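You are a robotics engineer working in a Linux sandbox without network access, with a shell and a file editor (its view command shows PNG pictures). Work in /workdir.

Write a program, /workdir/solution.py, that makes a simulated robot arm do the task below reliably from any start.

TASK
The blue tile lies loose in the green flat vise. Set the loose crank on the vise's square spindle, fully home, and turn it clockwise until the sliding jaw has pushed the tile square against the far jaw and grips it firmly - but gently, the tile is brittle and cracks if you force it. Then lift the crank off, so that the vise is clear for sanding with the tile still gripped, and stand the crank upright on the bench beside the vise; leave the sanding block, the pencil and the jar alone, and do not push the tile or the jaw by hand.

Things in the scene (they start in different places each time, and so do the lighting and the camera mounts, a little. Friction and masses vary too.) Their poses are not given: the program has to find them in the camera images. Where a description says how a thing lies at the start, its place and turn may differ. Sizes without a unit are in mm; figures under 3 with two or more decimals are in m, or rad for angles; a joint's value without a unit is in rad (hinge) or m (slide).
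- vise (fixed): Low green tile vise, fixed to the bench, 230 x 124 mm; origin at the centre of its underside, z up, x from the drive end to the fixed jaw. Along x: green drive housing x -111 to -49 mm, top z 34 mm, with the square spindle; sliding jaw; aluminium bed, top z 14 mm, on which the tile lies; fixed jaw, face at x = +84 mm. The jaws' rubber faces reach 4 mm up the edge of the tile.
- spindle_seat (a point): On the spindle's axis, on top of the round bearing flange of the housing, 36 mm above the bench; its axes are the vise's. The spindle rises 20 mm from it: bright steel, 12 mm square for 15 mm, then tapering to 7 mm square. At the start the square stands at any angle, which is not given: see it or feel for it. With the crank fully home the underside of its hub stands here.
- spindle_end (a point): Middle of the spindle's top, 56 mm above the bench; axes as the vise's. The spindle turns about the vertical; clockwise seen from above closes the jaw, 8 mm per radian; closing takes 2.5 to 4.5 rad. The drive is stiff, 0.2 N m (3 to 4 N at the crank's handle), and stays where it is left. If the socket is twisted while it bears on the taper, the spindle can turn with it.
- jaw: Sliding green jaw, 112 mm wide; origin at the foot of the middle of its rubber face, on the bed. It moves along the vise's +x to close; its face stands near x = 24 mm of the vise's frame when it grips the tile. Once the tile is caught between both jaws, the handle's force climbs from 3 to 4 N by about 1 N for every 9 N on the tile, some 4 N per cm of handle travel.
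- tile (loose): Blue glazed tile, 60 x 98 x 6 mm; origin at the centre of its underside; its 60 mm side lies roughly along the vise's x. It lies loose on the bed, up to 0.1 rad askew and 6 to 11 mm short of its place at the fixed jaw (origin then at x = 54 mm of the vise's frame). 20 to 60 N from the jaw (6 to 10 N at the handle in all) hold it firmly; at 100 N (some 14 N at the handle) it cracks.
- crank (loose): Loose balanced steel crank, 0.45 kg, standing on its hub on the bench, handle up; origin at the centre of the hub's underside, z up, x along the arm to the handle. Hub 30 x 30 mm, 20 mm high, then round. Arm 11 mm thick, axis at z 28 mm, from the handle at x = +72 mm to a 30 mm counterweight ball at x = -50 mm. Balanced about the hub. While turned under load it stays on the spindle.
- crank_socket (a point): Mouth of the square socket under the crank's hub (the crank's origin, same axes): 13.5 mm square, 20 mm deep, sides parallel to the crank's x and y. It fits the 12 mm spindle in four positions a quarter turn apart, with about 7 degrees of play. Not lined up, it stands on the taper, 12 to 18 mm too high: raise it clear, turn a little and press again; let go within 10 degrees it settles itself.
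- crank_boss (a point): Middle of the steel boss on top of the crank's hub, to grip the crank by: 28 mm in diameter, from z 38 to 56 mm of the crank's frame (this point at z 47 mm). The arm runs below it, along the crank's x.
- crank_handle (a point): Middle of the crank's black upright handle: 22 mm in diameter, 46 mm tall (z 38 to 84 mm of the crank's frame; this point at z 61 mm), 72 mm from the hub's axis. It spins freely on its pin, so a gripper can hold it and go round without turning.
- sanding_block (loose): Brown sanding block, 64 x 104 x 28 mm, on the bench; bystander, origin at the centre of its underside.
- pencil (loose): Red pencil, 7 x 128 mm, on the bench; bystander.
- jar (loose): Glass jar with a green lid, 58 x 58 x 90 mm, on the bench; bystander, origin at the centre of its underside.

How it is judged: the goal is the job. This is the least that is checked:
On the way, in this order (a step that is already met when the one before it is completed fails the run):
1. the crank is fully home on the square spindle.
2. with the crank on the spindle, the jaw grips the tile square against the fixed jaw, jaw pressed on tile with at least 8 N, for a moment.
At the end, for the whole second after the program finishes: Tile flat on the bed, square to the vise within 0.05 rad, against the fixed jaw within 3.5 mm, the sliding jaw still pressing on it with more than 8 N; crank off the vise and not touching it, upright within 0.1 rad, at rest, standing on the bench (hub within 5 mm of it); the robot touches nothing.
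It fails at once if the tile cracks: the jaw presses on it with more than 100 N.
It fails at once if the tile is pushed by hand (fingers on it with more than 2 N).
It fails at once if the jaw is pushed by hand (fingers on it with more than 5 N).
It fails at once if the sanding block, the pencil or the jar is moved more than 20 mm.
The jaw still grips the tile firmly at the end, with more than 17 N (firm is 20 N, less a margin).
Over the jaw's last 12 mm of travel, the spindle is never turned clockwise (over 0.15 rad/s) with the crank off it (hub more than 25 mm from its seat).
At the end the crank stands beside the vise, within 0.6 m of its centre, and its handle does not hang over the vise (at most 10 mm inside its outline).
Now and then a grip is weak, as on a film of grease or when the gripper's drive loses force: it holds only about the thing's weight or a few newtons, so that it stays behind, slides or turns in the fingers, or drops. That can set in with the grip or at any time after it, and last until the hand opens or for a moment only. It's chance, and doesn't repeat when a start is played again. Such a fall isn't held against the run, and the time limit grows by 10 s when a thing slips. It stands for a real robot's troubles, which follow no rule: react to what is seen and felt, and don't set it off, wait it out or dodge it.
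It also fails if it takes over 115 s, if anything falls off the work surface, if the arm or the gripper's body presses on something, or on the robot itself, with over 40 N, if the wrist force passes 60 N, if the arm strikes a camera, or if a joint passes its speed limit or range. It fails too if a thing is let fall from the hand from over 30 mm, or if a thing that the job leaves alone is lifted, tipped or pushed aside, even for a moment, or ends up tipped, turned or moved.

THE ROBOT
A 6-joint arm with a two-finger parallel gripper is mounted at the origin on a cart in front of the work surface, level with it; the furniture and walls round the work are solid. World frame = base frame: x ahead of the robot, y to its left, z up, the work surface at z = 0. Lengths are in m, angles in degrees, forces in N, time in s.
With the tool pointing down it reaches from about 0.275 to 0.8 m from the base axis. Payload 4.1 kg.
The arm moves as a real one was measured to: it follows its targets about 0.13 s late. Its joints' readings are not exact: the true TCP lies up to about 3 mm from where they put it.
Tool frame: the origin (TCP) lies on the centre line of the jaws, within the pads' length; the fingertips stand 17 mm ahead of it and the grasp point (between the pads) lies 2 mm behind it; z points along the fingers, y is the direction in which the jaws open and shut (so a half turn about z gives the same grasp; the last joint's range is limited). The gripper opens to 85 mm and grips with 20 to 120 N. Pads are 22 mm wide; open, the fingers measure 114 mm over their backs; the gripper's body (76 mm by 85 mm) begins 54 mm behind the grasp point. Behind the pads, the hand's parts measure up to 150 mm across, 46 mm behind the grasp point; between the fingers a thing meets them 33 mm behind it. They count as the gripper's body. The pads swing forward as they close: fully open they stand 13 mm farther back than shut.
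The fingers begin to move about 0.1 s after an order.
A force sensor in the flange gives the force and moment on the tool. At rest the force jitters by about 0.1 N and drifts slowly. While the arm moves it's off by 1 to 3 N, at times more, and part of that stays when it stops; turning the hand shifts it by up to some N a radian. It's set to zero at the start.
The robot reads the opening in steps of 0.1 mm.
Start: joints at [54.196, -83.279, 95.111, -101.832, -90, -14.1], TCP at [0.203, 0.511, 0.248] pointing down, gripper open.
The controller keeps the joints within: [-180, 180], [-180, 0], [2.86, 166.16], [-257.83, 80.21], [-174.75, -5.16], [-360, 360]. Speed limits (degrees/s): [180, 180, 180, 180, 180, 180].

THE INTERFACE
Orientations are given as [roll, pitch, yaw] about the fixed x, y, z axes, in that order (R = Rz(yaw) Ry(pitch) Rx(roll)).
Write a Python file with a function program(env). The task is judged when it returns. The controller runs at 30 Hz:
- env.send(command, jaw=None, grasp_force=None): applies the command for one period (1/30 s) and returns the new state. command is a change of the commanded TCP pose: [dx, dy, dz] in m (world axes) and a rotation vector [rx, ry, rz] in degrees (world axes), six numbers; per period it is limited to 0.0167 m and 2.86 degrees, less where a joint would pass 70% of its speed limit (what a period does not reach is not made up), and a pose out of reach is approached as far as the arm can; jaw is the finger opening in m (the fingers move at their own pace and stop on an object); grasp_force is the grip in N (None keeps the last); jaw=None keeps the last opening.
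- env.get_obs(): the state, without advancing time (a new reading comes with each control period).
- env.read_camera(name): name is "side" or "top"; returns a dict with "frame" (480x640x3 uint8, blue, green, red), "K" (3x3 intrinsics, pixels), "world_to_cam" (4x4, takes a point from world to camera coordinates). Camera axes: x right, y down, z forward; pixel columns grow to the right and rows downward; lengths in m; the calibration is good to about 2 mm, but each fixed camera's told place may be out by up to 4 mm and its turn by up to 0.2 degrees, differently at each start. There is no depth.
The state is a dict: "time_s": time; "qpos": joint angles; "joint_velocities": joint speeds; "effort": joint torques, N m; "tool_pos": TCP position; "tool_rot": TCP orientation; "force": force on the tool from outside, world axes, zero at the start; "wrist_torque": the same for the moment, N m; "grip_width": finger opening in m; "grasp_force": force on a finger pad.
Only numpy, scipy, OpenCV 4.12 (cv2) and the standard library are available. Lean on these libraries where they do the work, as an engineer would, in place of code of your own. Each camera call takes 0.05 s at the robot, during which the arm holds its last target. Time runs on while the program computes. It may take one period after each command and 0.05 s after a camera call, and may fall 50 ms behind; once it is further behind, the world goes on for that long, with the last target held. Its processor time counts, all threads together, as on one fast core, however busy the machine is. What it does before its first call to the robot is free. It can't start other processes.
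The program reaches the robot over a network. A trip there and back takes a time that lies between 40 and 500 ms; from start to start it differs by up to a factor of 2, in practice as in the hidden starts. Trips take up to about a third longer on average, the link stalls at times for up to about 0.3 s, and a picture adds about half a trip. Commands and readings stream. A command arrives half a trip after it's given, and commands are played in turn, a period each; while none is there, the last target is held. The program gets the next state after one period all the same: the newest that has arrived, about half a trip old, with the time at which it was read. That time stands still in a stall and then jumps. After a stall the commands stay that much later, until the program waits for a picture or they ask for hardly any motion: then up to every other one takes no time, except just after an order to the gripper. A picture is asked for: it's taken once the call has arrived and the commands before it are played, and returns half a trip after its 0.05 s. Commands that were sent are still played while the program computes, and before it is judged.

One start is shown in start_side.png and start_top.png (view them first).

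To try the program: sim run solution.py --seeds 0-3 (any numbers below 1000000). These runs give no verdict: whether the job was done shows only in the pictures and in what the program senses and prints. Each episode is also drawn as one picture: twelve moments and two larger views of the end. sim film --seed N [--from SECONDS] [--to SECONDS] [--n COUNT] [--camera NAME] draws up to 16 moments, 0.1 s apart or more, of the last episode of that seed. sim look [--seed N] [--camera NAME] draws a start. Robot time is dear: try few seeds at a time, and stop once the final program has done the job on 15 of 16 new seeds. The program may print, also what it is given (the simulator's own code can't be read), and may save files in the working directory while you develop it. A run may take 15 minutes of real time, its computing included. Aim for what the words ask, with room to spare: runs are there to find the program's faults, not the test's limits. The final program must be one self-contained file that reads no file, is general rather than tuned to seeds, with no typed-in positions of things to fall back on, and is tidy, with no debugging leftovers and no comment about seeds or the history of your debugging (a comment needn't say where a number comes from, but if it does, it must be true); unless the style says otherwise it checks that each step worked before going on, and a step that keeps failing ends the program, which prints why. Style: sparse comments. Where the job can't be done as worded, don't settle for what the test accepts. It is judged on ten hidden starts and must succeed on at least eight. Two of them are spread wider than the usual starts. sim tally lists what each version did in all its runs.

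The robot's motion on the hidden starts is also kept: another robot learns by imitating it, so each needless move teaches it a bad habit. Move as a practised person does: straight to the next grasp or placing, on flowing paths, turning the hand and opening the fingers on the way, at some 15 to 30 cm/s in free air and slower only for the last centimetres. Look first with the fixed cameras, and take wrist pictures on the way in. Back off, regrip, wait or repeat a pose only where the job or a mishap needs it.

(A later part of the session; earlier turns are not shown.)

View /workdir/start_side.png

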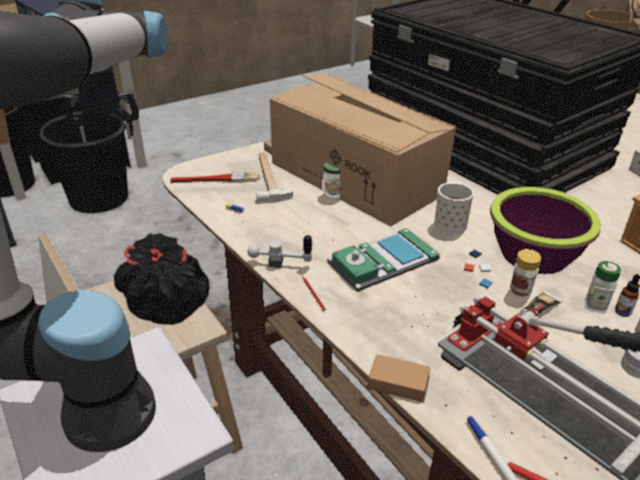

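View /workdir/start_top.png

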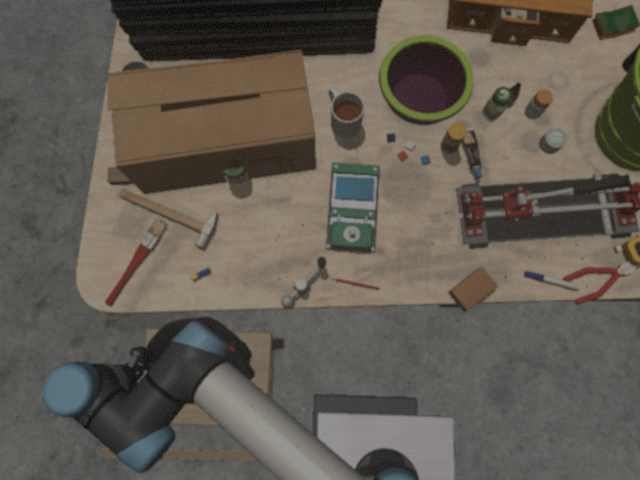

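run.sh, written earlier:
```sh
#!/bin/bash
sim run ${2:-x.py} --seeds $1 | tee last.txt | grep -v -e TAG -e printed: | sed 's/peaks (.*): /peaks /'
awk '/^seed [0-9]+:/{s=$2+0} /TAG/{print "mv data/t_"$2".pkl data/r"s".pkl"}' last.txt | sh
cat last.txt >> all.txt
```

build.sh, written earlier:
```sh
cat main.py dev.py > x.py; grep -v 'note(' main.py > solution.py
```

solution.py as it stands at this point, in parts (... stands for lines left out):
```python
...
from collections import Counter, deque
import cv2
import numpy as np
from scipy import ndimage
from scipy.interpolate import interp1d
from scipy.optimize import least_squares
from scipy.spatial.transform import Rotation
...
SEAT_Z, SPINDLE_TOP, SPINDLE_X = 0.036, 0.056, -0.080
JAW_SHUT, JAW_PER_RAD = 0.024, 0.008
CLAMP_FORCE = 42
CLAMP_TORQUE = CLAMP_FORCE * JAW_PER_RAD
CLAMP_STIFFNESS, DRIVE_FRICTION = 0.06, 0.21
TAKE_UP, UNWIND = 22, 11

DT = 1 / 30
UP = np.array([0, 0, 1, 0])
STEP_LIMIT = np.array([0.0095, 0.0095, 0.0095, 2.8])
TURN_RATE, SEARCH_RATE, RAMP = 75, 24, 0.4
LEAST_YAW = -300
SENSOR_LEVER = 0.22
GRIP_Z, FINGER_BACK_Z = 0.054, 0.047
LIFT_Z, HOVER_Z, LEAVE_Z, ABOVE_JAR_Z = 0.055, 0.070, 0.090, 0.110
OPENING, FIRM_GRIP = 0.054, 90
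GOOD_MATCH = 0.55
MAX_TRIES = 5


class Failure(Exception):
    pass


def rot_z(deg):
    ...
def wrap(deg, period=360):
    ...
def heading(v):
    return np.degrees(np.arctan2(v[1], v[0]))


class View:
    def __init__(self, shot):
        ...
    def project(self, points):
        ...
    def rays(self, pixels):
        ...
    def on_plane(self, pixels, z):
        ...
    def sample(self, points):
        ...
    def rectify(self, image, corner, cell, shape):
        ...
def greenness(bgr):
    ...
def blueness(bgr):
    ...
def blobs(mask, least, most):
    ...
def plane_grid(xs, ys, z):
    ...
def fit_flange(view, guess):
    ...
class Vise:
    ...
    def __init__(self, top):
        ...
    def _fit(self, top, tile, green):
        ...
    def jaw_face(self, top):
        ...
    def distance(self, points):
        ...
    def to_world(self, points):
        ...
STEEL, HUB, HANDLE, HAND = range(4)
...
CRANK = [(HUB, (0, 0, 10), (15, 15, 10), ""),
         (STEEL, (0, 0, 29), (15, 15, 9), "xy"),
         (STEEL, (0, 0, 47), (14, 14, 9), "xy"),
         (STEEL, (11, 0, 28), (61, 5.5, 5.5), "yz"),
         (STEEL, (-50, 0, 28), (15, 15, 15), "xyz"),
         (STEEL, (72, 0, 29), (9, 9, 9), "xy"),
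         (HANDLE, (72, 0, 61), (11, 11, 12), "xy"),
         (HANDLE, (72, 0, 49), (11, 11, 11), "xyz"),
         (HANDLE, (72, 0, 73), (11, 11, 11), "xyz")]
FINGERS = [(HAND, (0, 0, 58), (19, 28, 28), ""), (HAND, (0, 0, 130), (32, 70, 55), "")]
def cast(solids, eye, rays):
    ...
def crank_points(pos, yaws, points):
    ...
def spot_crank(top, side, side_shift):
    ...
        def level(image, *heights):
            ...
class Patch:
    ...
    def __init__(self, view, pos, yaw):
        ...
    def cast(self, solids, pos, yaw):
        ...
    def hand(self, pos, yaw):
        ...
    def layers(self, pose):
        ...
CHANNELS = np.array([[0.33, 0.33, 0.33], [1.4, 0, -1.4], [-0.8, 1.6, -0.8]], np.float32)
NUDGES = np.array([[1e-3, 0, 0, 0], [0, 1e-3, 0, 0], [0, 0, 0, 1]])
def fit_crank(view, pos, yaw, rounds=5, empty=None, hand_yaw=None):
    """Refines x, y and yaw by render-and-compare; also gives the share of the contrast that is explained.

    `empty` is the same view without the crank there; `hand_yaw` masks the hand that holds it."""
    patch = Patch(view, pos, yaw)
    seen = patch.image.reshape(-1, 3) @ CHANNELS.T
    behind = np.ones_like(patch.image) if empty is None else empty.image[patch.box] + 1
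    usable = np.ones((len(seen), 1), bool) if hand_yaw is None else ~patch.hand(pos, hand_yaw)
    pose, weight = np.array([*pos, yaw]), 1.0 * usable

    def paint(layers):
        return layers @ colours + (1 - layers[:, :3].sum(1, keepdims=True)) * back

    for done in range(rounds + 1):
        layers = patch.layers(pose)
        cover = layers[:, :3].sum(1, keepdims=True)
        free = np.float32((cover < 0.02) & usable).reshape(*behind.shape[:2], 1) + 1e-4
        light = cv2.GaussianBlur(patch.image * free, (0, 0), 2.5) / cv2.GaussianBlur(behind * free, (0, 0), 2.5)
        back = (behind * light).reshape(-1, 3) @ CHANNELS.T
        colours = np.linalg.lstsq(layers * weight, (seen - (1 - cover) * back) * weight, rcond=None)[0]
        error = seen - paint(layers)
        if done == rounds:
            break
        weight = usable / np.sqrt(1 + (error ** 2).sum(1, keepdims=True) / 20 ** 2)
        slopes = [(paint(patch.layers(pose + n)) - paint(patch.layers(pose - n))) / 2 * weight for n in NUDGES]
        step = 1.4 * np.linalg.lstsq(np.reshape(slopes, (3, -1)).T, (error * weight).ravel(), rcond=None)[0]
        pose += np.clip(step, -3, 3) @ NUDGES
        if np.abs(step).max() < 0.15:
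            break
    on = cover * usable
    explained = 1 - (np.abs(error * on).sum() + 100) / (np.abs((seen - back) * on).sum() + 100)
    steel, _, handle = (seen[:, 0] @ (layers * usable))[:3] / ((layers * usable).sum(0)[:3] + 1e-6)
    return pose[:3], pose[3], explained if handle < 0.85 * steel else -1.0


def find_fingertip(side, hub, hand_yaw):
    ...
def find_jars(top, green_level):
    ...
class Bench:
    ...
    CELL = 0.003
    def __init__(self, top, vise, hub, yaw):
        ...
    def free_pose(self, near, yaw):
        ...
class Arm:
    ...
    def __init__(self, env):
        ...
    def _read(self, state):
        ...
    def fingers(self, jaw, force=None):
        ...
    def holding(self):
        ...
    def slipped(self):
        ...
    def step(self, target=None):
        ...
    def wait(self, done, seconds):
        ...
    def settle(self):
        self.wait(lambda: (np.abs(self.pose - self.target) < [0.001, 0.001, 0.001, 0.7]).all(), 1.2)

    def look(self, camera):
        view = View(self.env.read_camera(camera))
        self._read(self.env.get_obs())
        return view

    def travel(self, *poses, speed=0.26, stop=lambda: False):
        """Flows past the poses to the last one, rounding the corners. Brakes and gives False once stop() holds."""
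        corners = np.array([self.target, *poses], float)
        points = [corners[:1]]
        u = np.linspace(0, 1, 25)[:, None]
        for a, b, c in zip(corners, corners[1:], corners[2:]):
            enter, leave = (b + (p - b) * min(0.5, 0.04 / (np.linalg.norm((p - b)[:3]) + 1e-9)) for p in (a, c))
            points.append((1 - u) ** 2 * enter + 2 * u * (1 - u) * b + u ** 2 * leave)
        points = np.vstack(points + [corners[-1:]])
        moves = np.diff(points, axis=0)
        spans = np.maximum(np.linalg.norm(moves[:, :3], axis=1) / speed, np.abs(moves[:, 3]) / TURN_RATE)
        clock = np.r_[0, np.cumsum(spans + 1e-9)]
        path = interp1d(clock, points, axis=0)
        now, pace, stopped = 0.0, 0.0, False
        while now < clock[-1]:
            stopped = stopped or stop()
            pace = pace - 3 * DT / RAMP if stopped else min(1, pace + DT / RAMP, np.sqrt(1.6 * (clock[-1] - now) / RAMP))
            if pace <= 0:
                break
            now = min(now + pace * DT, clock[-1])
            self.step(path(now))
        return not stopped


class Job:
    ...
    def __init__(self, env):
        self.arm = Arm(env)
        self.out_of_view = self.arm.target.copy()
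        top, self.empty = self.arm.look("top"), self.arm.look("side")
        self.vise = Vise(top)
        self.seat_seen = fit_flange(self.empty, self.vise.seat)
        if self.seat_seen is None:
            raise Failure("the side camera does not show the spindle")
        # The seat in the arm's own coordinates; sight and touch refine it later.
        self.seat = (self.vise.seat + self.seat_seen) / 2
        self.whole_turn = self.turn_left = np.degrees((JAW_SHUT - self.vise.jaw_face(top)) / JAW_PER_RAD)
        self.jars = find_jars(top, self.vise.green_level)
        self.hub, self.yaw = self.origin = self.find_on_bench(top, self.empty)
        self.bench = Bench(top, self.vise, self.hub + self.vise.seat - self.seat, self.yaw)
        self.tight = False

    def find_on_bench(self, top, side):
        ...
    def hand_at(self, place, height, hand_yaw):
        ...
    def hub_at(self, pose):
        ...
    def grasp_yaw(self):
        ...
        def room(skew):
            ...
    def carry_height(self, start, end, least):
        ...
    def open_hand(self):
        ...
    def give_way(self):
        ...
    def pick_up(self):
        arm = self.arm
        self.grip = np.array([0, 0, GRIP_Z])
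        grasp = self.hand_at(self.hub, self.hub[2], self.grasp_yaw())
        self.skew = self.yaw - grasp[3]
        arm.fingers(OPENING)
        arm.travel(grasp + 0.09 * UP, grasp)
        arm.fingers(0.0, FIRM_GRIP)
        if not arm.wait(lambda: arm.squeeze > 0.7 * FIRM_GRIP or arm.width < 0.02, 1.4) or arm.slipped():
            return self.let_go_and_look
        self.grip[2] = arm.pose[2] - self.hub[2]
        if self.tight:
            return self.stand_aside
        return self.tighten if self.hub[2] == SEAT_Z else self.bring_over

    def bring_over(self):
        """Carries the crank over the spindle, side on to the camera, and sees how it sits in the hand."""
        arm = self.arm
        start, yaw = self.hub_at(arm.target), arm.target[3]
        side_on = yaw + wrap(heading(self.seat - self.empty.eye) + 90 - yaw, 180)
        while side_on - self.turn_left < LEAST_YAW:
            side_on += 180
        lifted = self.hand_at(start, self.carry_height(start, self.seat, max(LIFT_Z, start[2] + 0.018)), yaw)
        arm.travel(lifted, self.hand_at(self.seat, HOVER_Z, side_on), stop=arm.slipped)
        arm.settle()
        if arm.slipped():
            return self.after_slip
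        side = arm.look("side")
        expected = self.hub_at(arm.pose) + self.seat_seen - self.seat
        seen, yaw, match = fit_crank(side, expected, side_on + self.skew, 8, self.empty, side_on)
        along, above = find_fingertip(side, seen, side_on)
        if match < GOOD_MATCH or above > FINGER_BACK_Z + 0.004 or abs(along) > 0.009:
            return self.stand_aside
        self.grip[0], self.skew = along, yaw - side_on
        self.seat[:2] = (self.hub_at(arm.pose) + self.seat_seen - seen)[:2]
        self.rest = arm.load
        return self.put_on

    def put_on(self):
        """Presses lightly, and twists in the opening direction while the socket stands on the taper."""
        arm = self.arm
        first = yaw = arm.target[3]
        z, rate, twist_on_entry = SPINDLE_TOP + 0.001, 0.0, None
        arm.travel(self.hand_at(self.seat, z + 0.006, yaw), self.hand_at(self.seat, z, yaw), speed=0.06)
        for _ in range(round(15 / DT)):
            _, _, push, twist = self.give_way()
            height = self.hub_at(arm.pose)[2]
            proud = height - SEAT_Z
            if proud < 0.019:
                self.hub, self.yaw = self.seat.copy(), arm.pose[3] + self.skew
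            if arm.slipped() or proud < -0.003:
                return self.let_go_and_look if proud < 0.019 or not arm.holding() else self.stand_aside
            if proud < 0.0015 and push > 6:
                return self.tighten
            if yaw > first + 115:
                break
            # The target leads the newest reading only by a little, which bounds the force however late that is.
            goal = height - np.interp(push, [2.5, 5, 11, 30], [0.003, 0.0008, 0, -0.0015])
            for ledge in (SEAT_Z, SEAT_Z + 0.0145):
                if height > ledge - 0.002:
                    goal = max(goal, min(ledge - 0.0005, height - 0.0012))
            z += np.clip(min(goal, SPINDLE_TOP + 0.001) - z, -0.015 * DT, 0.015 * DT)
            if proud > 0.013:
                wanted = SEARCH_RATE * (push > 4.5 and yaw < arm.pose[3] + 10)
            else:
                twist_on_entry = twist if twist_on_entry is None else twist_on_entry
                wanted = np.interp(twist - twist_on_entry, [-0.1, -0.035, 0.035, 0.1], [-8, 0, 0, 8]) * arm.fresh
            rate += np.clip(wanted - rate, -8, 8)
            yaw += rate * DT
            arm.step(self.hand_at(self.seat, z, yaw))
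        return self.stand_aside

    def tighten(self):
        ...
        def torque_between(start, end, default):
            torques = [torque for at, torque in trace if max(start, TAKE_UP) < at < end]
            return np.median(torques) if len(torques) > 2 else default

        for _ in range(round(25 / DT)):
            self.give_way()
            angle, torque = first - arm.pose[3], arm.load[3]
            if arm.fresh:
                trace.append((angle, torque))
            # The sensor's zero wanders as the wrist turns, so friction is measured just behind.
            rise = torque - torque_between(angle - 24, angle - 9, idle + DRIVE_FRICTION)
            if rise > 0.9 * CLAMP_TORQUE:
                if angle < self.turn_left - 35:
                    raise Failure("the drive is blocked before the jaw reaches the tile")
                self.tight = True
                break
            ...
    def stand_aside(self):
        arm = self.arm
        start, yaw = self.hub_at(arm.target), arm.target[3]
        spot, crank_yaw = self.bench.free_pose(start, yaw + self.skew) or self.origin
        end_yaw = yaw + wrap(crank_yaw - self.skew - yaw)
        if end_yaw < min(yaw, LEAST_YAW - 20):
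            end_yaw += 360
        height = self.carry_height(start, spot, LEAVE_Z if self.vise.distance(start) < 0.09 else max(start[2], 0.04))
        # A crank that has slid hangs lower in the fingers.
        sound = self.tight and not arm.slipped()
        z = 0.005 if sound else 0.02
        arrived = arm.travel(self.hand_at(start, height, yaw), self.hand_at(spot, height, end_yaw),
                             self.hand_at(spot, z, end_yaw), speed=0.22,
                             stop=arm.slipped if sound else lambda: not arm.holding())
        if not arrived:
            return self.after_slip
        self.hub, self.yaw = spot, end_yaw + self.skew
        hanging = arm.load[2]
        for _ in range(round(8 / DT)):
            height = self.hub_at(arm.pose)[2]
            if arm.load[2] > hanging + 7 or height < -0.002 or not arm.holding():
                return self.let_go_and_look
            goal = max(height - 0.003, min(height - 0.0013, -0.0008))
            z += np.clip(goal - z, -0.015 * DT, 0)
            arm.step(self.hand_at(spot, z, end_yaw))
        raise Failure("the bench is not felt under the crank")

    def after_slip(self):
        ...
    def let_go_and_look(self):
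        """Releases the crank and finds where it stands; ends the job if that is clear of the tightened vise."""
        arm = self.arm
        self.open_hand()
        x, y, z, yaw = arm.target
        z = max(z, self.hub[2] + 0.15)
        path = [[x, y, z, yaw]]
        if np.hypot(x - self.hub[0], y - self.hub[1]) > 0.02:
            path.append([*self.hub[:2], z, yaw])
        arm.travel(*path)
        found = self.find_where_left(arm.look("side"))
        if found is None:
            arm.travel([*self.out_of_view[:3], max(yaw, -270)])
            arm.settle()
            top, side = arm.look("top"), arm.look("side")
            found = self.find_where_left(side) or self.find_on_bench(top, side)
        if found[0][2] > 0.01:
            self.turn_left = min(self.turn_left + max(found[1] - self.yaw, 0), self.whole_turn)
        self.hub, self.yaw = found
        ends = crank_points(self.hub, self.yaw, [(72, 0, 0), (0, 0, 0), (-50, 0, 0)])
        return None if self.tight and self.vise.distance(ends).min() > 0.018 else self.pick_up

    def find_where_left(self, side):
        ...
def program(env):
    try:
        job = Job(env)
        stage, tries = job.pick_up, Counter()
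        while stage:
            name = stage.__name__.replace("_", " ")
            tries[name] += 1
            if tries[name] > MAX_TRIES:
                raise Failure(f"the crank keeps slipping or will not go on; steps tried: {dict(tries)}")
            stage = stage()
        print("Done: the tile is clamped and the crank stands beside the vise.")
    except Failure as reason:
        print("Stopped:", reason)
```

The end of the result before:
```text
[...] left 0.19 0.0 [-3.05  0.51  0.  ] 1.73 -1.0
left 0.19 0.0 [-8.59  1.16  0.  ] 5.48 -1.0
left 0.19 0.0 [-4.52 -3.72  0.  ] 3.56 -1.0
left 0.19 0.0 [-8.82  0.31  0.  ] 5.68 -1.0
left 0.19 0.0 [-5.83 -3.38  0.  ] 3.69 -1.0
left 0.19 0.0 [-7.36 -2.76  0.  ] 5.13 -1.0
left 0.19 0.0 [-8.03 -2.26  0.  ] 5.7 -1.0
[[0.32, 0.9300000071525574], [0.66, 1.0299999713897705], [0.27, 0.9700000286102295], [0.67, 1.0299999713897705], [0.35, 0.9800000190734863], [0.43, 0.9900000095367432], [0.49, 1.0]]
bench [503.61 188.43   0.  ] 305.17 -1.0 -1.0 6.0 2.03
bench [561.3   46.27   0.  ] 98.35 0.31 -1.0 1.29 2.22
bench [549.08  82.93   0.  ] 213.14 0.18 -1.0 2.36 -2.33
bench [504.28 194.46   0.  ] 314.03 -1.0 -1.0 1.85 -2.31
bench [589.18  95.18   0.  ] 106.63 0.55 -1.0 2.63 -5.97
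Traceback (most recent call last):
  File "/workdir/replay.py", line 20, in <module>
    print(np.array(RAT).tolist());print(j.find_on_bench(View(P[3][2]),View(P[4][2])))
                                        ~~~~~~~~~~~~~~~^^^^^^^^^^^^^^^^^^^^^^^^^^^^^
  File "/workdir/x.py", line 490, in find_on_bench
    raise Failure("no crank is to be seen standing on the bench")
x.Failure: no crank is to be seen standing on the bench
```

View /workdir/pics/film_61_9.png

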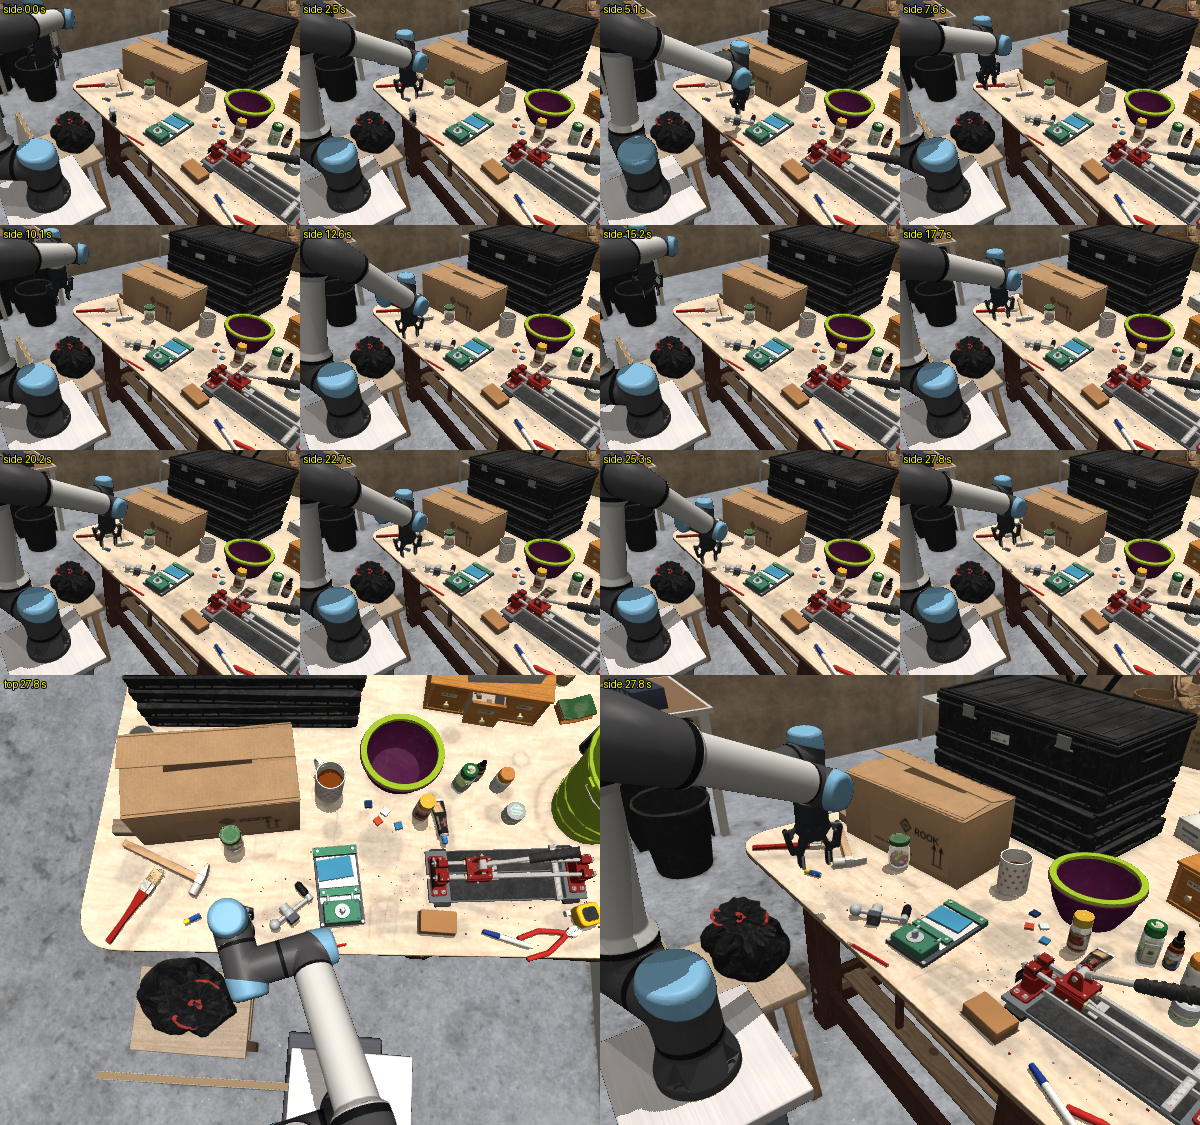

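```bash
cd /workdir; python3 - <<'E'
s=open('main.py').read()
def rep(a,b):
    global s
    assert s.count(a)==1,a
    s=s.replace(a,b)
rep('side_on), stop=arm.slipped)','side_on), speed=CARRY_SPEED, stop=arm.slipped)')
rep('speed=0.22,','speed=CARRY_SPEED,'); rep('speed=0.26','speed=FREE_SPEED')
rep('TURN_RATE, SEARCH_RATE, RAMP =','FREE_SPEED, CARRY_SPEED = 0.26, 0.22\nTURN_RATE, SEARCH_RATE, RAMP =')
rep('''                return self.tighten
            if yaw''','''                print(f"Crank home ({proud * 1e3:+.1f} mm) after {yaw - first:.0f} degrees of feeling for the square.")
                return self.tighten
            if yaw''')
rep('''                self.tight = True
''','''                print(f"Tile gripped with about {rise / JAW_PER_RAD:.0f} N after {angle:.0f} degrees "
                      f"({self.turn_left:.0f} expected, plus play).")
                self.tight = True
''')
rep('''        return None if self.tight and self.vise.distance(ends).min() > 0.018 else self.pick_up
''','''        if self.tight and self.vise.distance(ends).min() > 0.005:
            return None
        print(f"Gripping the crank afresh at {arm.time:.1f} s.")
        return self.pick_up
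''')
rep('''    """Refines x, y and yaw by render-and-compare; also gives the share of the contrast that is explained.
''','''    """Refines x, y and yaw by render-and-compare, and rates the match (1 at best, -1 without a dark handle).
''')
rep('''        crank_side = (grid - vise.seat) @ (hub - vise.seat) > 0.6 * np.linalg.norm(hub - vise.seat) \\
            * np.linalg.norm(grid - vise.seat, axis=2)
''','''        crank_side = np.abs(wrap(heading(grid - vise.seat) - heading(hub - vise.seat))) < 52
''')
rep('np.arctan2(v[1], v[0])','np.arctan2(v[..., 1], v[..., 0])')
rep('MAX_TRIES = 5','MAX_TRIES = 7')
rep('''        self.tight = False
''','''        self.grip, self.skew = np.array([0, 0, GRIP_Z]), 0.0
        self.rest = self.arm.load
        self.tight = False
''')
rep('''            if tries[name] > MAX_TRIES:
                raise Failure(f"the crank keeps slipping or will not go on; steps tried: {dict(tries)}")''','''            if tries[name] > MAX_TRIES:
                raise Failure(f"the crank keeps slipping, or will not seat or tighten; steps tried: {dict(tries)}")''')
open('main.py','w').write(s)
E
sh build.sh; python3 -m py_compile solution.py; awk 'length>120{print FILENAME": "FNR}' solution.py; wc -l solution.py; sed -n '1,30p;/^class Arm/,$p' solution.py; OMP_NUM_THREADS=1 python3 t7.py | awk '{printf "%s:%s/%s ",$1,$2,$(NF-1)}'
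```

```text
solution.py: 453
solution.py: 702
728 solution.py
"""Sets the crank on the vise's spindle, tightens the jaw on the tile by torque, and stands the crank aside."""
from collections import Counter, deque

import cv2
import numpy as np
from scipy import ndimage
from scipy.interpolate import interp1d
from scipy.optimize import least_squares
from scipy.spatial.transform import Rotation

# Units: m, degrees, N, N m, s.
SEAT_Z, SPINDLE_TOP, SPINDLE_X = 0.036, 0.056, -0.080
JAW_SHUT, JAW_PER_RAD = 0.024, 0.008
CLAMP_FORCE = 42
CLAMP_TORQUE = CLAMP_FORCE * JAW_PER_RAD
CLAMP_STIFFNESS, DRIVE_FRICTION = 0.06, 0.21
TAKE_UP, UNWIND = 22, 11

DT = 1 / 30
UP = np.array([0, 0, 1, 0])
STEP_LIMIT = np.array([0.0095, 0.0095, 0.0095, 2.8])
FREE_SPEED, CARRY_SPEED = 0.26, 0.22
TURN_RATE, SEARCH_RATE, RAMP = 75, 24, 0.4
LEAST_YAW = -300
SENSOR_LEVER = 0.22
GRIP_Z, FINGER_BACK_Z = 0.054, 0.047
LIFT_Z, HOVER_Z, LEAVE_Z, ABOVE_JAR_Z = 0.055, 0.070, 0.090, 0.110
OPENING, FIRM_GRIP = 0.054, 90
GOOD_MATCH = 0.55
MAX_TRIES = 7
class Arm:
    """The downward-pointing tool, with poses as (x, y, z, unwrapped yaw)."""

    def __init__(self, env):
        self.env = env
        self.recent = deque(maxlen=3)
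        self.fingers(None)
        self._read(env.get_obs())
        self.target = self.pose.copy()

    def _read(self, state):
        self.fresh = not self.recent or state["time_s"] > self.time
        if self.fresh:
            self.recent.append(np.r_[state["force"], state["wrist_torque"]])
        joints = state["qpos"]
        rough = joints[0] - joints[5]
        self.pose = np.array([*state["tool_pos"], rough + wrap(state["tool_rot"][2] - rough)])
        self.time, self.width, self.squeeze = state["time_s"], state["grip_width"], state["grasp_force"]
        self.best_squeeze = max(self.best_squeeze, self.squeeze)
        self.weakened |= self.best_squeeze > FIRM_GRIP / 2 and self.squeeze < 0.82 * self.best_squeeze
        wrench = np.mean(self.recent, axis=0)
        # Sideways force is taken from the tilting moments, which are far steadier than the force reading.
        self.load = np.array([-wrench[4] / SENSOR_LEVER, wrench[3] / SENSOR_LEVER, wrench[2], wrench[5]])

    def fingers(self, jaw, force=None):
        self.order = {"jaw": jaw, "grasp_force": force}
        self.best_squeeze, self.weakened = 0.0, False

    def holding(self):
        return 0.021 < self.width < 0.033

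    def slipped(self):
        return self.weakened or not self.holding()

    def step(self, target=None):
        change = np.zeros(4) if target is None else np.clip(target - self.target, -STEP_LIMIT, STEP_LIMIT)
        self.target = self.target + change
        order, self.order = self.order, {}
        self._read(self.env.send([*change[:3], 0, 0, change[3]], **order))

    def wait(self, done, seconds):
        for _ in range(round(seconds / DT)):
            if done():
                return True
            self.step()
        return done()

    def settle(self):
        self.wait(lambda: (np.abs(self.pose - self.target) < [0.001, 0.001, 0.001, 0.7]).all(), 1.2)

    def look(self, camera):
        view = View(self.env.read_camera(camera))
        self._read(self.env.get_obs())
        return view

    def travel(self, *poses, speed=FREE_SPEED, stop=lambda: False):
        """Flows past the poses to the last one, rounding the corners. Brakes and gives False once stop() holds."""
        corners = np.array([self.target, *poses], float)
        points = [corners[:1]]
        u = np.linspace(0, 1, 25)[:, None]
        for a, b, c in zip(corners, corners[1:], corners[2:]):
            enter, leave = (b + (p - b) * min(0.5, 0.04 / (np.linalg.norm((p - b)[:3]) + 1e-9)) for p in (a, c))
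            points.append((1 - u) ** 2 * enter + 2 * u * (1 - u) * b + u ** 2 * leave)
        points = np.vstack(points + [corners[-1:]])
        moves = np.diff(points, axis=0)
        spans = np.maximum(np.linalg.norm(moves[:, :3], axis=1) / speed, np.abs(moves[:, 3]) / TURN_RATE)
        clock = np.r_[0, np.cumsum(spans + 1e-9)]
        path = interp1d(clock, points, axis=0)
        now, pace, stopped = 0.0, 0.0, False
        while now < clock[-1]:
            stopped = stopped or stop()
            pace = pace - 3 * DT / RAMP if stopped else min(1, pace + DT / RAMP, np.sqrt(1.6 * (clock[-1] - now) / RAMP))
            if pace <= 0:
                break
            now = min(now + pace * DT, clock[-1])
            self.step(path(now))
        return not stopped


class Job:
    """Each stage does one step, checks it and gives the stage that follows."""

    def __init__(self, env):
        self.arm = Arm(env)
        self.out_of_view = self.arm.target.copy()
        top, self.empty = self.arm.look("top"), self.arm.look("side")
        self.vise = Vise(top)
        self.seat_seen = fit_flange(self.empty, self.vise.seat)
        if self.seat_seen is None:
            raise Failure("the side camera does not show the spindle")
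        # The seat in the arm's own coordinates; sight and touch refine it later.
        self.seat = (self.vise.seat + self.seat_seen) / 2
        self.whole_turn = self.turn_left = np.degrees((JAW_SHUT - self.vise.jaw_face(top)) / JAW_PER_RAD)
        self.jars = find_jars(top, self.vise.green_level)
        self.hub, self.yaw = self.origin = self.find_on_bench(top, self.empty)
        self.bench = Bench(top, self.vise, self.hub + self.vise.seat - self.seat, self.yaw)
        self.grip, self.skew = np.array([0, 0, GRIP_Z]), 0.0
        self.rest = self.arm.load
        self.tight = False

    def find_on_bench(self, top, side):
        shift = self.seat_seen - self.vise.seat
        for guess, guess_yaw in spot_crank(top, side, shift):
            hub, yaw, match = fit_crank(top, guess, guess_yaw, 4)
            hub_side, yaw_side, match_side = fit_crank(side, guess + shift, guess_yaw, 4)
            if (match + match_side) / 2 > GOOD_MATCH and np.linalg.norm(hub_side - shift - hub) < 0.006:
                return (hub + hub_side - shift) / 2 - self.vise.seat + self.seat, (yaw + yaw_side) / 2
        raise Failure("no crank is to be seen standing on the bench")

    def hand_at(self, place, height, hand_yaw):
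        return np.array([*([place[0], place[1], height] + rot_z(hand_yaw) @ self.grip), hand_yaw])

    def hub_at(self, pose):
        return pose[:3] - rot_z(pose[3]) @ self.grip

    def grasp_yaw(self):
        """Across the crank's arm with the least wrist turn, skewed only to keep the knuckles off a jar."""
        now = self.arm.target[3]
        across = now + wrap(self.yaw - now, 180)
        while across - max(self.turn_left, 0) < LEAST_YAW:
            across += 180

        def room(skew):
            knuckles = crank_points(self.hub, across + skew, [(0, y, 0) for y in (-60, -45, 45, 60)])[0, :, :2]
            return min([0.058] + [np.linalg.norm(knuckles - jar, axis=1).min() for jar in self.jars])

        return across + max((0, 10, -10, 20, -20, 30, -30, 40, -40), key=room)

    def carry_height(self, start, end, least):
        line = np.linspace(start[:2], end[:2], 30)
        near_jar = any(np.linalg.norm(line - jar, axis=1).min() < 0.125 for jar in self.jars)
        return ABOVE_JAR_Z if near_jar else least

    def open_hand(self):
        self.arm.fingers(OPENING)
        if not self.arm.wait(lambda: self.arm.width > 0.036, 2.0):
            raise Failure("the fingers do not open")

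    def give_way(self):
        """The load on the crank; shifts the believed spindle axis so as to ease its sideways part."""
        load = self.arm.load - self.rest
        if self.arm.fresh and load[2] < 14:
            self.seat[:2] += np.clip(load[:2] * 0.0002, -0.003, 0.003) * DT
        return load

    def pick_up(self):
        arm = self.arm
        self.grip = np.array([0, 0, GRIP_Z])
        grasp = self.hand_at(self.hub, self.hub[2], self.grasp_yaw())
        self.skew = self.yaw - grasp[3]
        arm.fingers(OPENING)
        arm.travel(grasp + 0.09 * UP, grasp)
        arm.fingers(0.0, FIRM_GRIP)
        if not arm.wait(lambda: arm.squeeze > 0.7 * FIRM_GRIP or arm.width < 0.02, 1.4) or arm.slipped():
            return self.let_go_and_look
        self.grip[2] = arm.pose[2] - self.hub[2]
        if self.tight:
            return self.stand_aside
        return self.tighten if self.hub[2] == SEAT_Z else self.bring_over

    def bring_over(self):
        """Carries the crank over the spindle, side on to the camera, and sees how it sits in the hand."""
        arm = self.arm
        start, yaw = self.hub_at(arm.target), arm.target[3]
        side_on = yaw + wrap(heading(self.seat - self.empty.eye) + 90 - yaw, 180)
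        while side_on - self.turn_left < LEAST_YAW:
            side_on += 180
        lifted = self.hand_at(start, self.carry_height(start, self.seat, max(LIFT_Z, start[2] + 0.018)), yaw)
        arm.travel(lifted, self.hand_at(self.seat, HOVER_Z, side_on), speed=CARRY_SPEED, stop=arm.slipped)
        arm.settle()
        if arm.slipped():
            return self.after_slip
        side = arm.look("side")
        expected = self.hub_at(arm.pose) + self.seat_seen - self.seat
        seen, yaw, match = fit_crank(side, expected, side_on + self.skew, 8, self.empty, side_on)
        along, above = find_fingertip(side, seen, side_on)
        if match < GOOD_MATCH or above > FINGER_BACK_Z + 0.004 or abs(along) > 0.009:
            return self.stand_aside
        self.grip[0], self.skew = along, yaw - side_on
        self.seat[:2] = (self.hub_at(arm.pose) + self.seat_seen - seen)[:2]
        self.rest = arm.load
        return self.put_on

    def put_on(self):
        """Presses lightly, and twists in the opening direction while the socket stands on the taper."""
        arm = self.arm
        first = yaw = arm.target[3]
        z, rate, twist_on_entry = SPINDLE_TOP + 0.001, 0.0, None
        arm.travel(self.hand_at(self.seat, z + 0.006, yaw), self.hand_at(self.seat, z, yaw), speed=0.06)
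        for _ in range(round(15 / DT)):
            _, _, push, twist = self.give_way()
            height = self.hub_at(arm.pose)[2]
            proud = height - SEAT_Z
            if proud < 0.019:
                self.hub, self.yaw = self.seat.copy(), arm.pose[3] + self.skew
            if arm.slipped() or proud < -0.003:
                return self.let_go_and_look if proud < 0.019 or not arm.holding() else self.stand_aside
            if proud < 0.0015 and push > 6:
                print(f"Crank home ({proud * 1e3:+.1f} mm) after {yaw - first:.0f} degrees of feeling for the square.")
                return self.tighten
            if yaw > first + 115:
                break
            # The target leads the newest reading only by a little, which bounds the force however late that is.
            goal = height - np.interp(push, [2.5, 5, 11, 30], [0.003, 0.0008, 0, -0.0015])
            for ledge in (SEAT_Z, SEAT_Z + 0.0145):
                if height > ledge - 0.002:
                    goal = max(goal, min(ledge - 0.0005, height - 0.0012))
            z += np.clip(min(goal, SPINDLE_TOP + 0.001) - z, -0.015 * DT, 0.015 * DT)
            if proud > 0.013:
                wanted = SEARCH_RATE * (push > 4.5 and yaw < arm.pose[3] + 10)
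            else:
                twist_on_entry = twist if twist_on_entry is None else twist_on_entry
                wanted = np.interp(twist - twist_on_entry, [-0.1, -0.035, 0.035, 0.1], [-8, 0, 0, 8]) * arm.fresh
            rate += np.clip(wanted - rate, -8, 8)
            yaw += rate * DT
            arm.step(self.hand_at(self.seat, z, yaw))
        return self.stand_aside

    def tighten(self):
        """Turns by the boss until the torque has risen by the clamping share above the drive's own friction."""
        arm = self.arm
        first, idle = arm.target[3], arm.load[3]
        z = self.hub_at(arm.pose)[2]
        turned, rate, trace = 0.0, 0.0, []

        def torque_between(start, end, default):
            torques = [torque for at, torque in trace if max(start, TAKE_UP) < at < end]
            return np.median(torques) if len(torques) > 2 else default

        for _ in range(round(25 / DT)):
            self.give_way()
            angle, torque = first - arm.pose[3], arm.load[3]
            if arm.fresh:
                trace.append((angle, torque))
            # The sensor's zero wanders as the wrist turns, so friction is measured just behind.
            rise = torque - torque_between(angle - 24, angle - 9, idle + DRIVE_FRICTION)
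            if rise > 0.9 * CLAMP_TORQUE:
                if angle < self.turn_left - 35:
                    raise Failure("the drive is blocked before the jaw reaches the tile")
                print(f"Tile gripped with about {rise / JAW_PER_RAD:.0f} N after {angle:.0f} degrees "
                      f"({self.turn_left:.0f} expected, plus play).")
                self.tight = True
                break
            if arm.slipped() or (angle > TAKE_UP and rise < -0.14) or angle > max(self.turn_left, 0) + 70:
                break
            goal = angle + (CLAMP_TORQUE - max(rise, 0)) / CLAMP_STIFFNESS
            if rise < 0.15:
                goal = max(goal, self.turn_left - 7)
            rate = min(rate + 200 * DT, TURN_RATE, 10 * max(goal - turned, 0))
            turned += rate * DT
            arm.step(self.hand_at(self.seat, z, first - turned))
        self.turn_left -= turned
        self.yaw = arm.target[3] + self.skew
        if not self.tight:
            return self.let_go_and_look
        arm.travel(self.hand_at(self.seat, z, arm.target[3] + UNWIND))
        return self.let_go_and_look if arm.slipped() else self.stand_aside

    def stand_aside(self):
        arm = self.arm
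        start, yaw = self.hub_at(arm.target), arm.target[3]
        spot, crank_yaw = self.bench.free_pose(start, yaw + self.skew) or self.origin
        end_yaw = yaw + wrap(crank_yaw - self.skew - yaw)
        if end_yaw < min(yaw, LEAST_YAW - 20):
            end_yaw += 360
        height = self.carry_height(start, spot, LEAVE_Z if self.vise.distance(start) < 0.09 else max(start[2], 0.04))
        # A crank that has slid hangs lower in the fingers.
        sound = self.tight and not arm.slipped()
        z = 0.005 if sound else 0.02
        arrived = arm.travel(self.hand_at(start, height, yaw), self.hand_at(spot, height, end_yaw),
                             self.hand_at(spot, z, end_yaw), speed=CARRY_SPEED,
                             stop=arm.slipped if sound else lambda: not arm.holding())
        if not arrived:
            return self.after_slip
        self.hub, self.yaw = spot, end_yaw + self.skew
        hanging = arm.load[2]
        for _ in range(round(8 / DT)):
            height = self.hub_at(arm.pose)[2]
            if arm.load[2] > hanging + 7 or height < -0.002 or not arm.holding():
                return self.let_go_and_look
            goal = max(height - 0.003, min(height - 0.0013, -0.0008))
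            z += np.clip(goal - z, -0.015 * DT, 0)
            arm.step(self.hand_at(spot, z, end_yaw))
        raise Failure("the bench is not felt under the crank")

    def after_slip(self):
        arm = self.arm
        arm.settle()
        aloft = arm.holding() and np.linalg.norm(self.hub_at(arm.pose) - self.hub) > 0.025
        return self.stand_aside if aloft else self.let_go_and_look

    def let_go_and_look(self):
        """Releases the crank and finds where it stands; ends the job if that is clear of the tightened vise."""
        arm = self.arm
        self.open_hand()
        x, y, z, yaw = arm.target
        z = max(z, self.hub[2] + 0.15)
        path = [[x, y, z, yaw]]
        if np.hypot(x - self.hub[0], y - self.hub[1]) > 0.02:
            path.append([*self.hub[:2], z, yaw])
        arm.travel(*path)
        found = self.find_where_left(arm.look("side"))
        if found is None:
            arm.travel([*self.out_of_view[:3], max(yaw, -270)])
            arm.settle()
            top, side = arm.look("top"), arm.look("side")
            found = self.find_where_left(side) or self.find_on_bench(top, side)
        if found[0][2] > 0.01:
            self.turn_left = min(self.turn_left + max(found[1] - self.yaw, 0), self.whole_turn)
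        self.hub, self.yaw = found
        ends = crank_points(self.hub, self.yaw, [(72, 0, 0), (0, 0, 0), (-50, 0, 0)])
        if self.tight and self.vise.distance(ends).min() > 0.005:
            return None
        print(f"Gripping the crank afresh at {arm.time:.1f} s.")
        return self.pick_up

    def find_where_left(self, side):
        shift = self.seat_seen - self.seat
        on_spindle = self.hub[2] > 0.01
        if on_spindle:
            guesses = [(self.seat + [0, 0, proud], self.yaw + turn) for proud in (0, 0.016) for turn in range(-42, 99, 7)]
        else:
            nearby = plane_grid(*[(-0.008, -0.004, 0, 0.004, 0.008)] * 2, 0).reshape(-1, 3)
            guesses = [(self.hub + offset, self.yaw) for offset in nearby]
            if fit_crank(side, self.hub + shift, self.yaw, 0)[2] > 0.3:
                guesses = [(self.hub, self.yaw)]
        empty = self.empty if on_spindle else None
        hub, yaw = max(guesses, key=lambda guess: fit_crank(side, guess[0] + shift, guess[1], 0, empty)[2])
        seen, yaw, match = fit_crank(side, hub + shift, yaw, 8, empty)
        if match < GOOD_MATCH or (on_spindle and np.linalg.norm(seen - shift - hub) > 0.005):
            return None
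        return hub if on_spindle else seen - shift, yaw


def program(env):
    try:
        job = Job(env)
        stage, tries = job.pick_up, Counter()
        while stage:
            name = stage.__name__.replace("_", " ")
            tries[name] += 1
            if tries[name] > MAX_TRIES:
                raise Failure(f"the crank keeps slipping, or will not seat or tighten; steps tried: {dict(tries)}")
            stage = stage()
        print("Done: the tile is clamped and the crank stands beside the vise.")
    except Failure as reason:
        print("Stopped:", reason)
0.0:1.0/3.0 1.0:1.0/3.0 2.0:1.0/3.0 3.0:1.0/3.0 4.0:1.0/3.0 5.0:1.0/3.0 6.0:1.0/3.0 7.0:1.0/3.0 8.0:1.0/3.0 9.0:1.0/3.0 10.0:1.0/3.0 11.0:1.0/3.0 12.0:1.0/3.0 13.0:1.0/3.0 14.0:1.0/3.0 15.0:1.0/1.0 16.0:1.0/3.0 17.0:1.0/3.0 18.0:1.0/3.0 19.0:1.0/3.0 20.0:1.0/3.0 21.0:1.0/3.0 22.0:1.0/3.0 23.0:1.0/0.0 24.0:1.0/3.0 25.0:1.0/3.0 26.0:1.0/3.0 27.0:1.0/3.0 28.0:1.0/3.0 29.0:1.0/3.0 30.0:1.0/3.0 31.0:1.0/3.0 32.0:1.0/3.0 33.0:1.0/3.0 34.0:1.0/3.0 35.0:1.0/3.0 36.0:1.0/3.0 37.0:1.0/3.0 38.0:1.0/3.0 39.0:1.0/3.0 40.0:1.0/3.0 41.0:1.0/3.0
```

```bash
cd /workdir; python3 - <<'E'
s=open('main.py').read()
def rep(a,b):
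    global s
    assert s.count(a)==1,a
    s=s.replace(a,b)
rep('''            pace = pace - 3 * DT / RAMP if stopped else min(1, pace + DT / RAMP, np.sqrt(1.6 * (clock[-1] - now) / RAMP))
''','''            pace = min(1, pace + (-3 if stopped else 1) * DT / RAMP, np.sqrt(1.6 * (clock[-1] - now) / RAMP))
''')
rep('''self.yaw + turn) for proud in (0, 0.016) for turn''','''self.yaw + turn)
                       for proud in (0, 0.016) for turn''')
rep('self.hub[2] == SEAT_Z','np.isclose(self.hub[2], SEAT_Z)')
open('main.py','w').write(s)
E
sh build.sh; grep -n -e 'note' -e RAT -e 'SC\.' -e dbg solution.py | grep -v RATE; ./run.sh 100-107 solution.py
```

```text
seed 100: ran (44.83 s, 1.13 s of it while the program computed)
  peaks {'wrist_N': 42.99, 'joint_speed': 0.42}
    Gripping the crank afresh at 26.2 s.
    Crank home (-0.2 mm) after 62 degrees of feeling for the square.
    Tile gripped with about 39 N after 184 degrees (175 expected, plus play).
    Done: the tile is clamped and the crank stands beside the vise.
seed 101: ran (22.13 s, 0.42 s of it while the program computed)
  peaks {'wrist_N': 14.14, 'joint_speed': 0.41}
    Crank home (+0.1 mm) after 62 degrees of feeling for the square.
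    Tile gripped with about 39 N after 160 degrees (150 expected, plus play).
    Done: the tile is clamped and the crank stands beside the vise.
seed 102: ran (22.26 s, 0.74 s of it while the program computed)
  peaks {'wrist_N': 19.26, 'joint_speed': 0.42}
    Crank home (+0.3 mm) after 46 degrees of feeling for the square.
    Tile gripped with about 38 N after 159 degrees (152 expected, plus play).
    Done: the tile is clamped and the crank stands beside the vise.
seed 103: ran (22.18 s, 0.76 s of it while the program computed)
  peaks {'wrist_N': 18.54, 'joint_speed': 0.42}
    Crank home (-0.1 mm) after 0 degrees of feeling for the square.
    Tile gripped with about 38 N after 186 degrees (170 expected, plus play).
    Done: the tile is clamped and the crank stands beside the vise.
seed 104: ran (21.31 s, 0.68 s of it while the program computed)
  peaks {'wrist_N': 14.58, 'joint_speed': 0.49}
    Crank home (-0.1 mm) after -4 degrees of feeling for the square.
    Tile gripped with about 38 N after 205 degrees (181 expected, plus play).
    Done: the tile is clamped and the crank stands beside the vise.
seed 105: ran (18.98 s, 0.7 s of it while the program computed)
  peaks {'wrist_N': 14.68, 'joint_speed': 0.42}
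    Crank home (+0.3 mm) after -0 degrees of feeling for the square.
    Tile gripped with about 38 N after 197 degrees (181 expected, plus play).
    Done: the tile is clamped and the crank stands beside the vise.
seed 106: ran (23.81 s, 0.54 s of it while the program computed)
  peaks {'wrist_N': 14.72, 'joint_speed': 0.42}
    Crank home (-0.3 mm) after 25 degrees of feeling for the square.
    Tile gripped with about 38 N after 217 degrees (209 expected, plus play).
    Done: the tile is clamped and the crank stands beside the vise.
seed 107: ran (24.51 s, 0.62 s of it while the program computed)
  peaks {'wrist_N': 13.04, 'joint_speed': 0.42}
    Crank home (-0.3 mm) after 51 degrees of feeling for the square.
    Tile gripped with about 39 N after 233 degrees (222 expected, plus play).
    Done: the tile is clamped and the crank stands beside the vise.
seed 100 drawn, picture: /workdir/pics/film_69_100.png
seed 101 drawn, picture: /workdir/pics/film_69_101.png
seed 102 drawn, picture: /workdir/pics/film_69_102.png
seed 103 drawn, picture: /workdir/pics/film_69_103.png
seed 104 drawn, picture: /workdir/pics/film_69_104.png
seed 105 drawn, picture: /workdir/pics/film_69_105.png
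seed 106 drawn, picture: /workdir/pics/film_69_106.png
seed 107 drawn, picture: /workdir/pics/film_69_107.png
8 run
```

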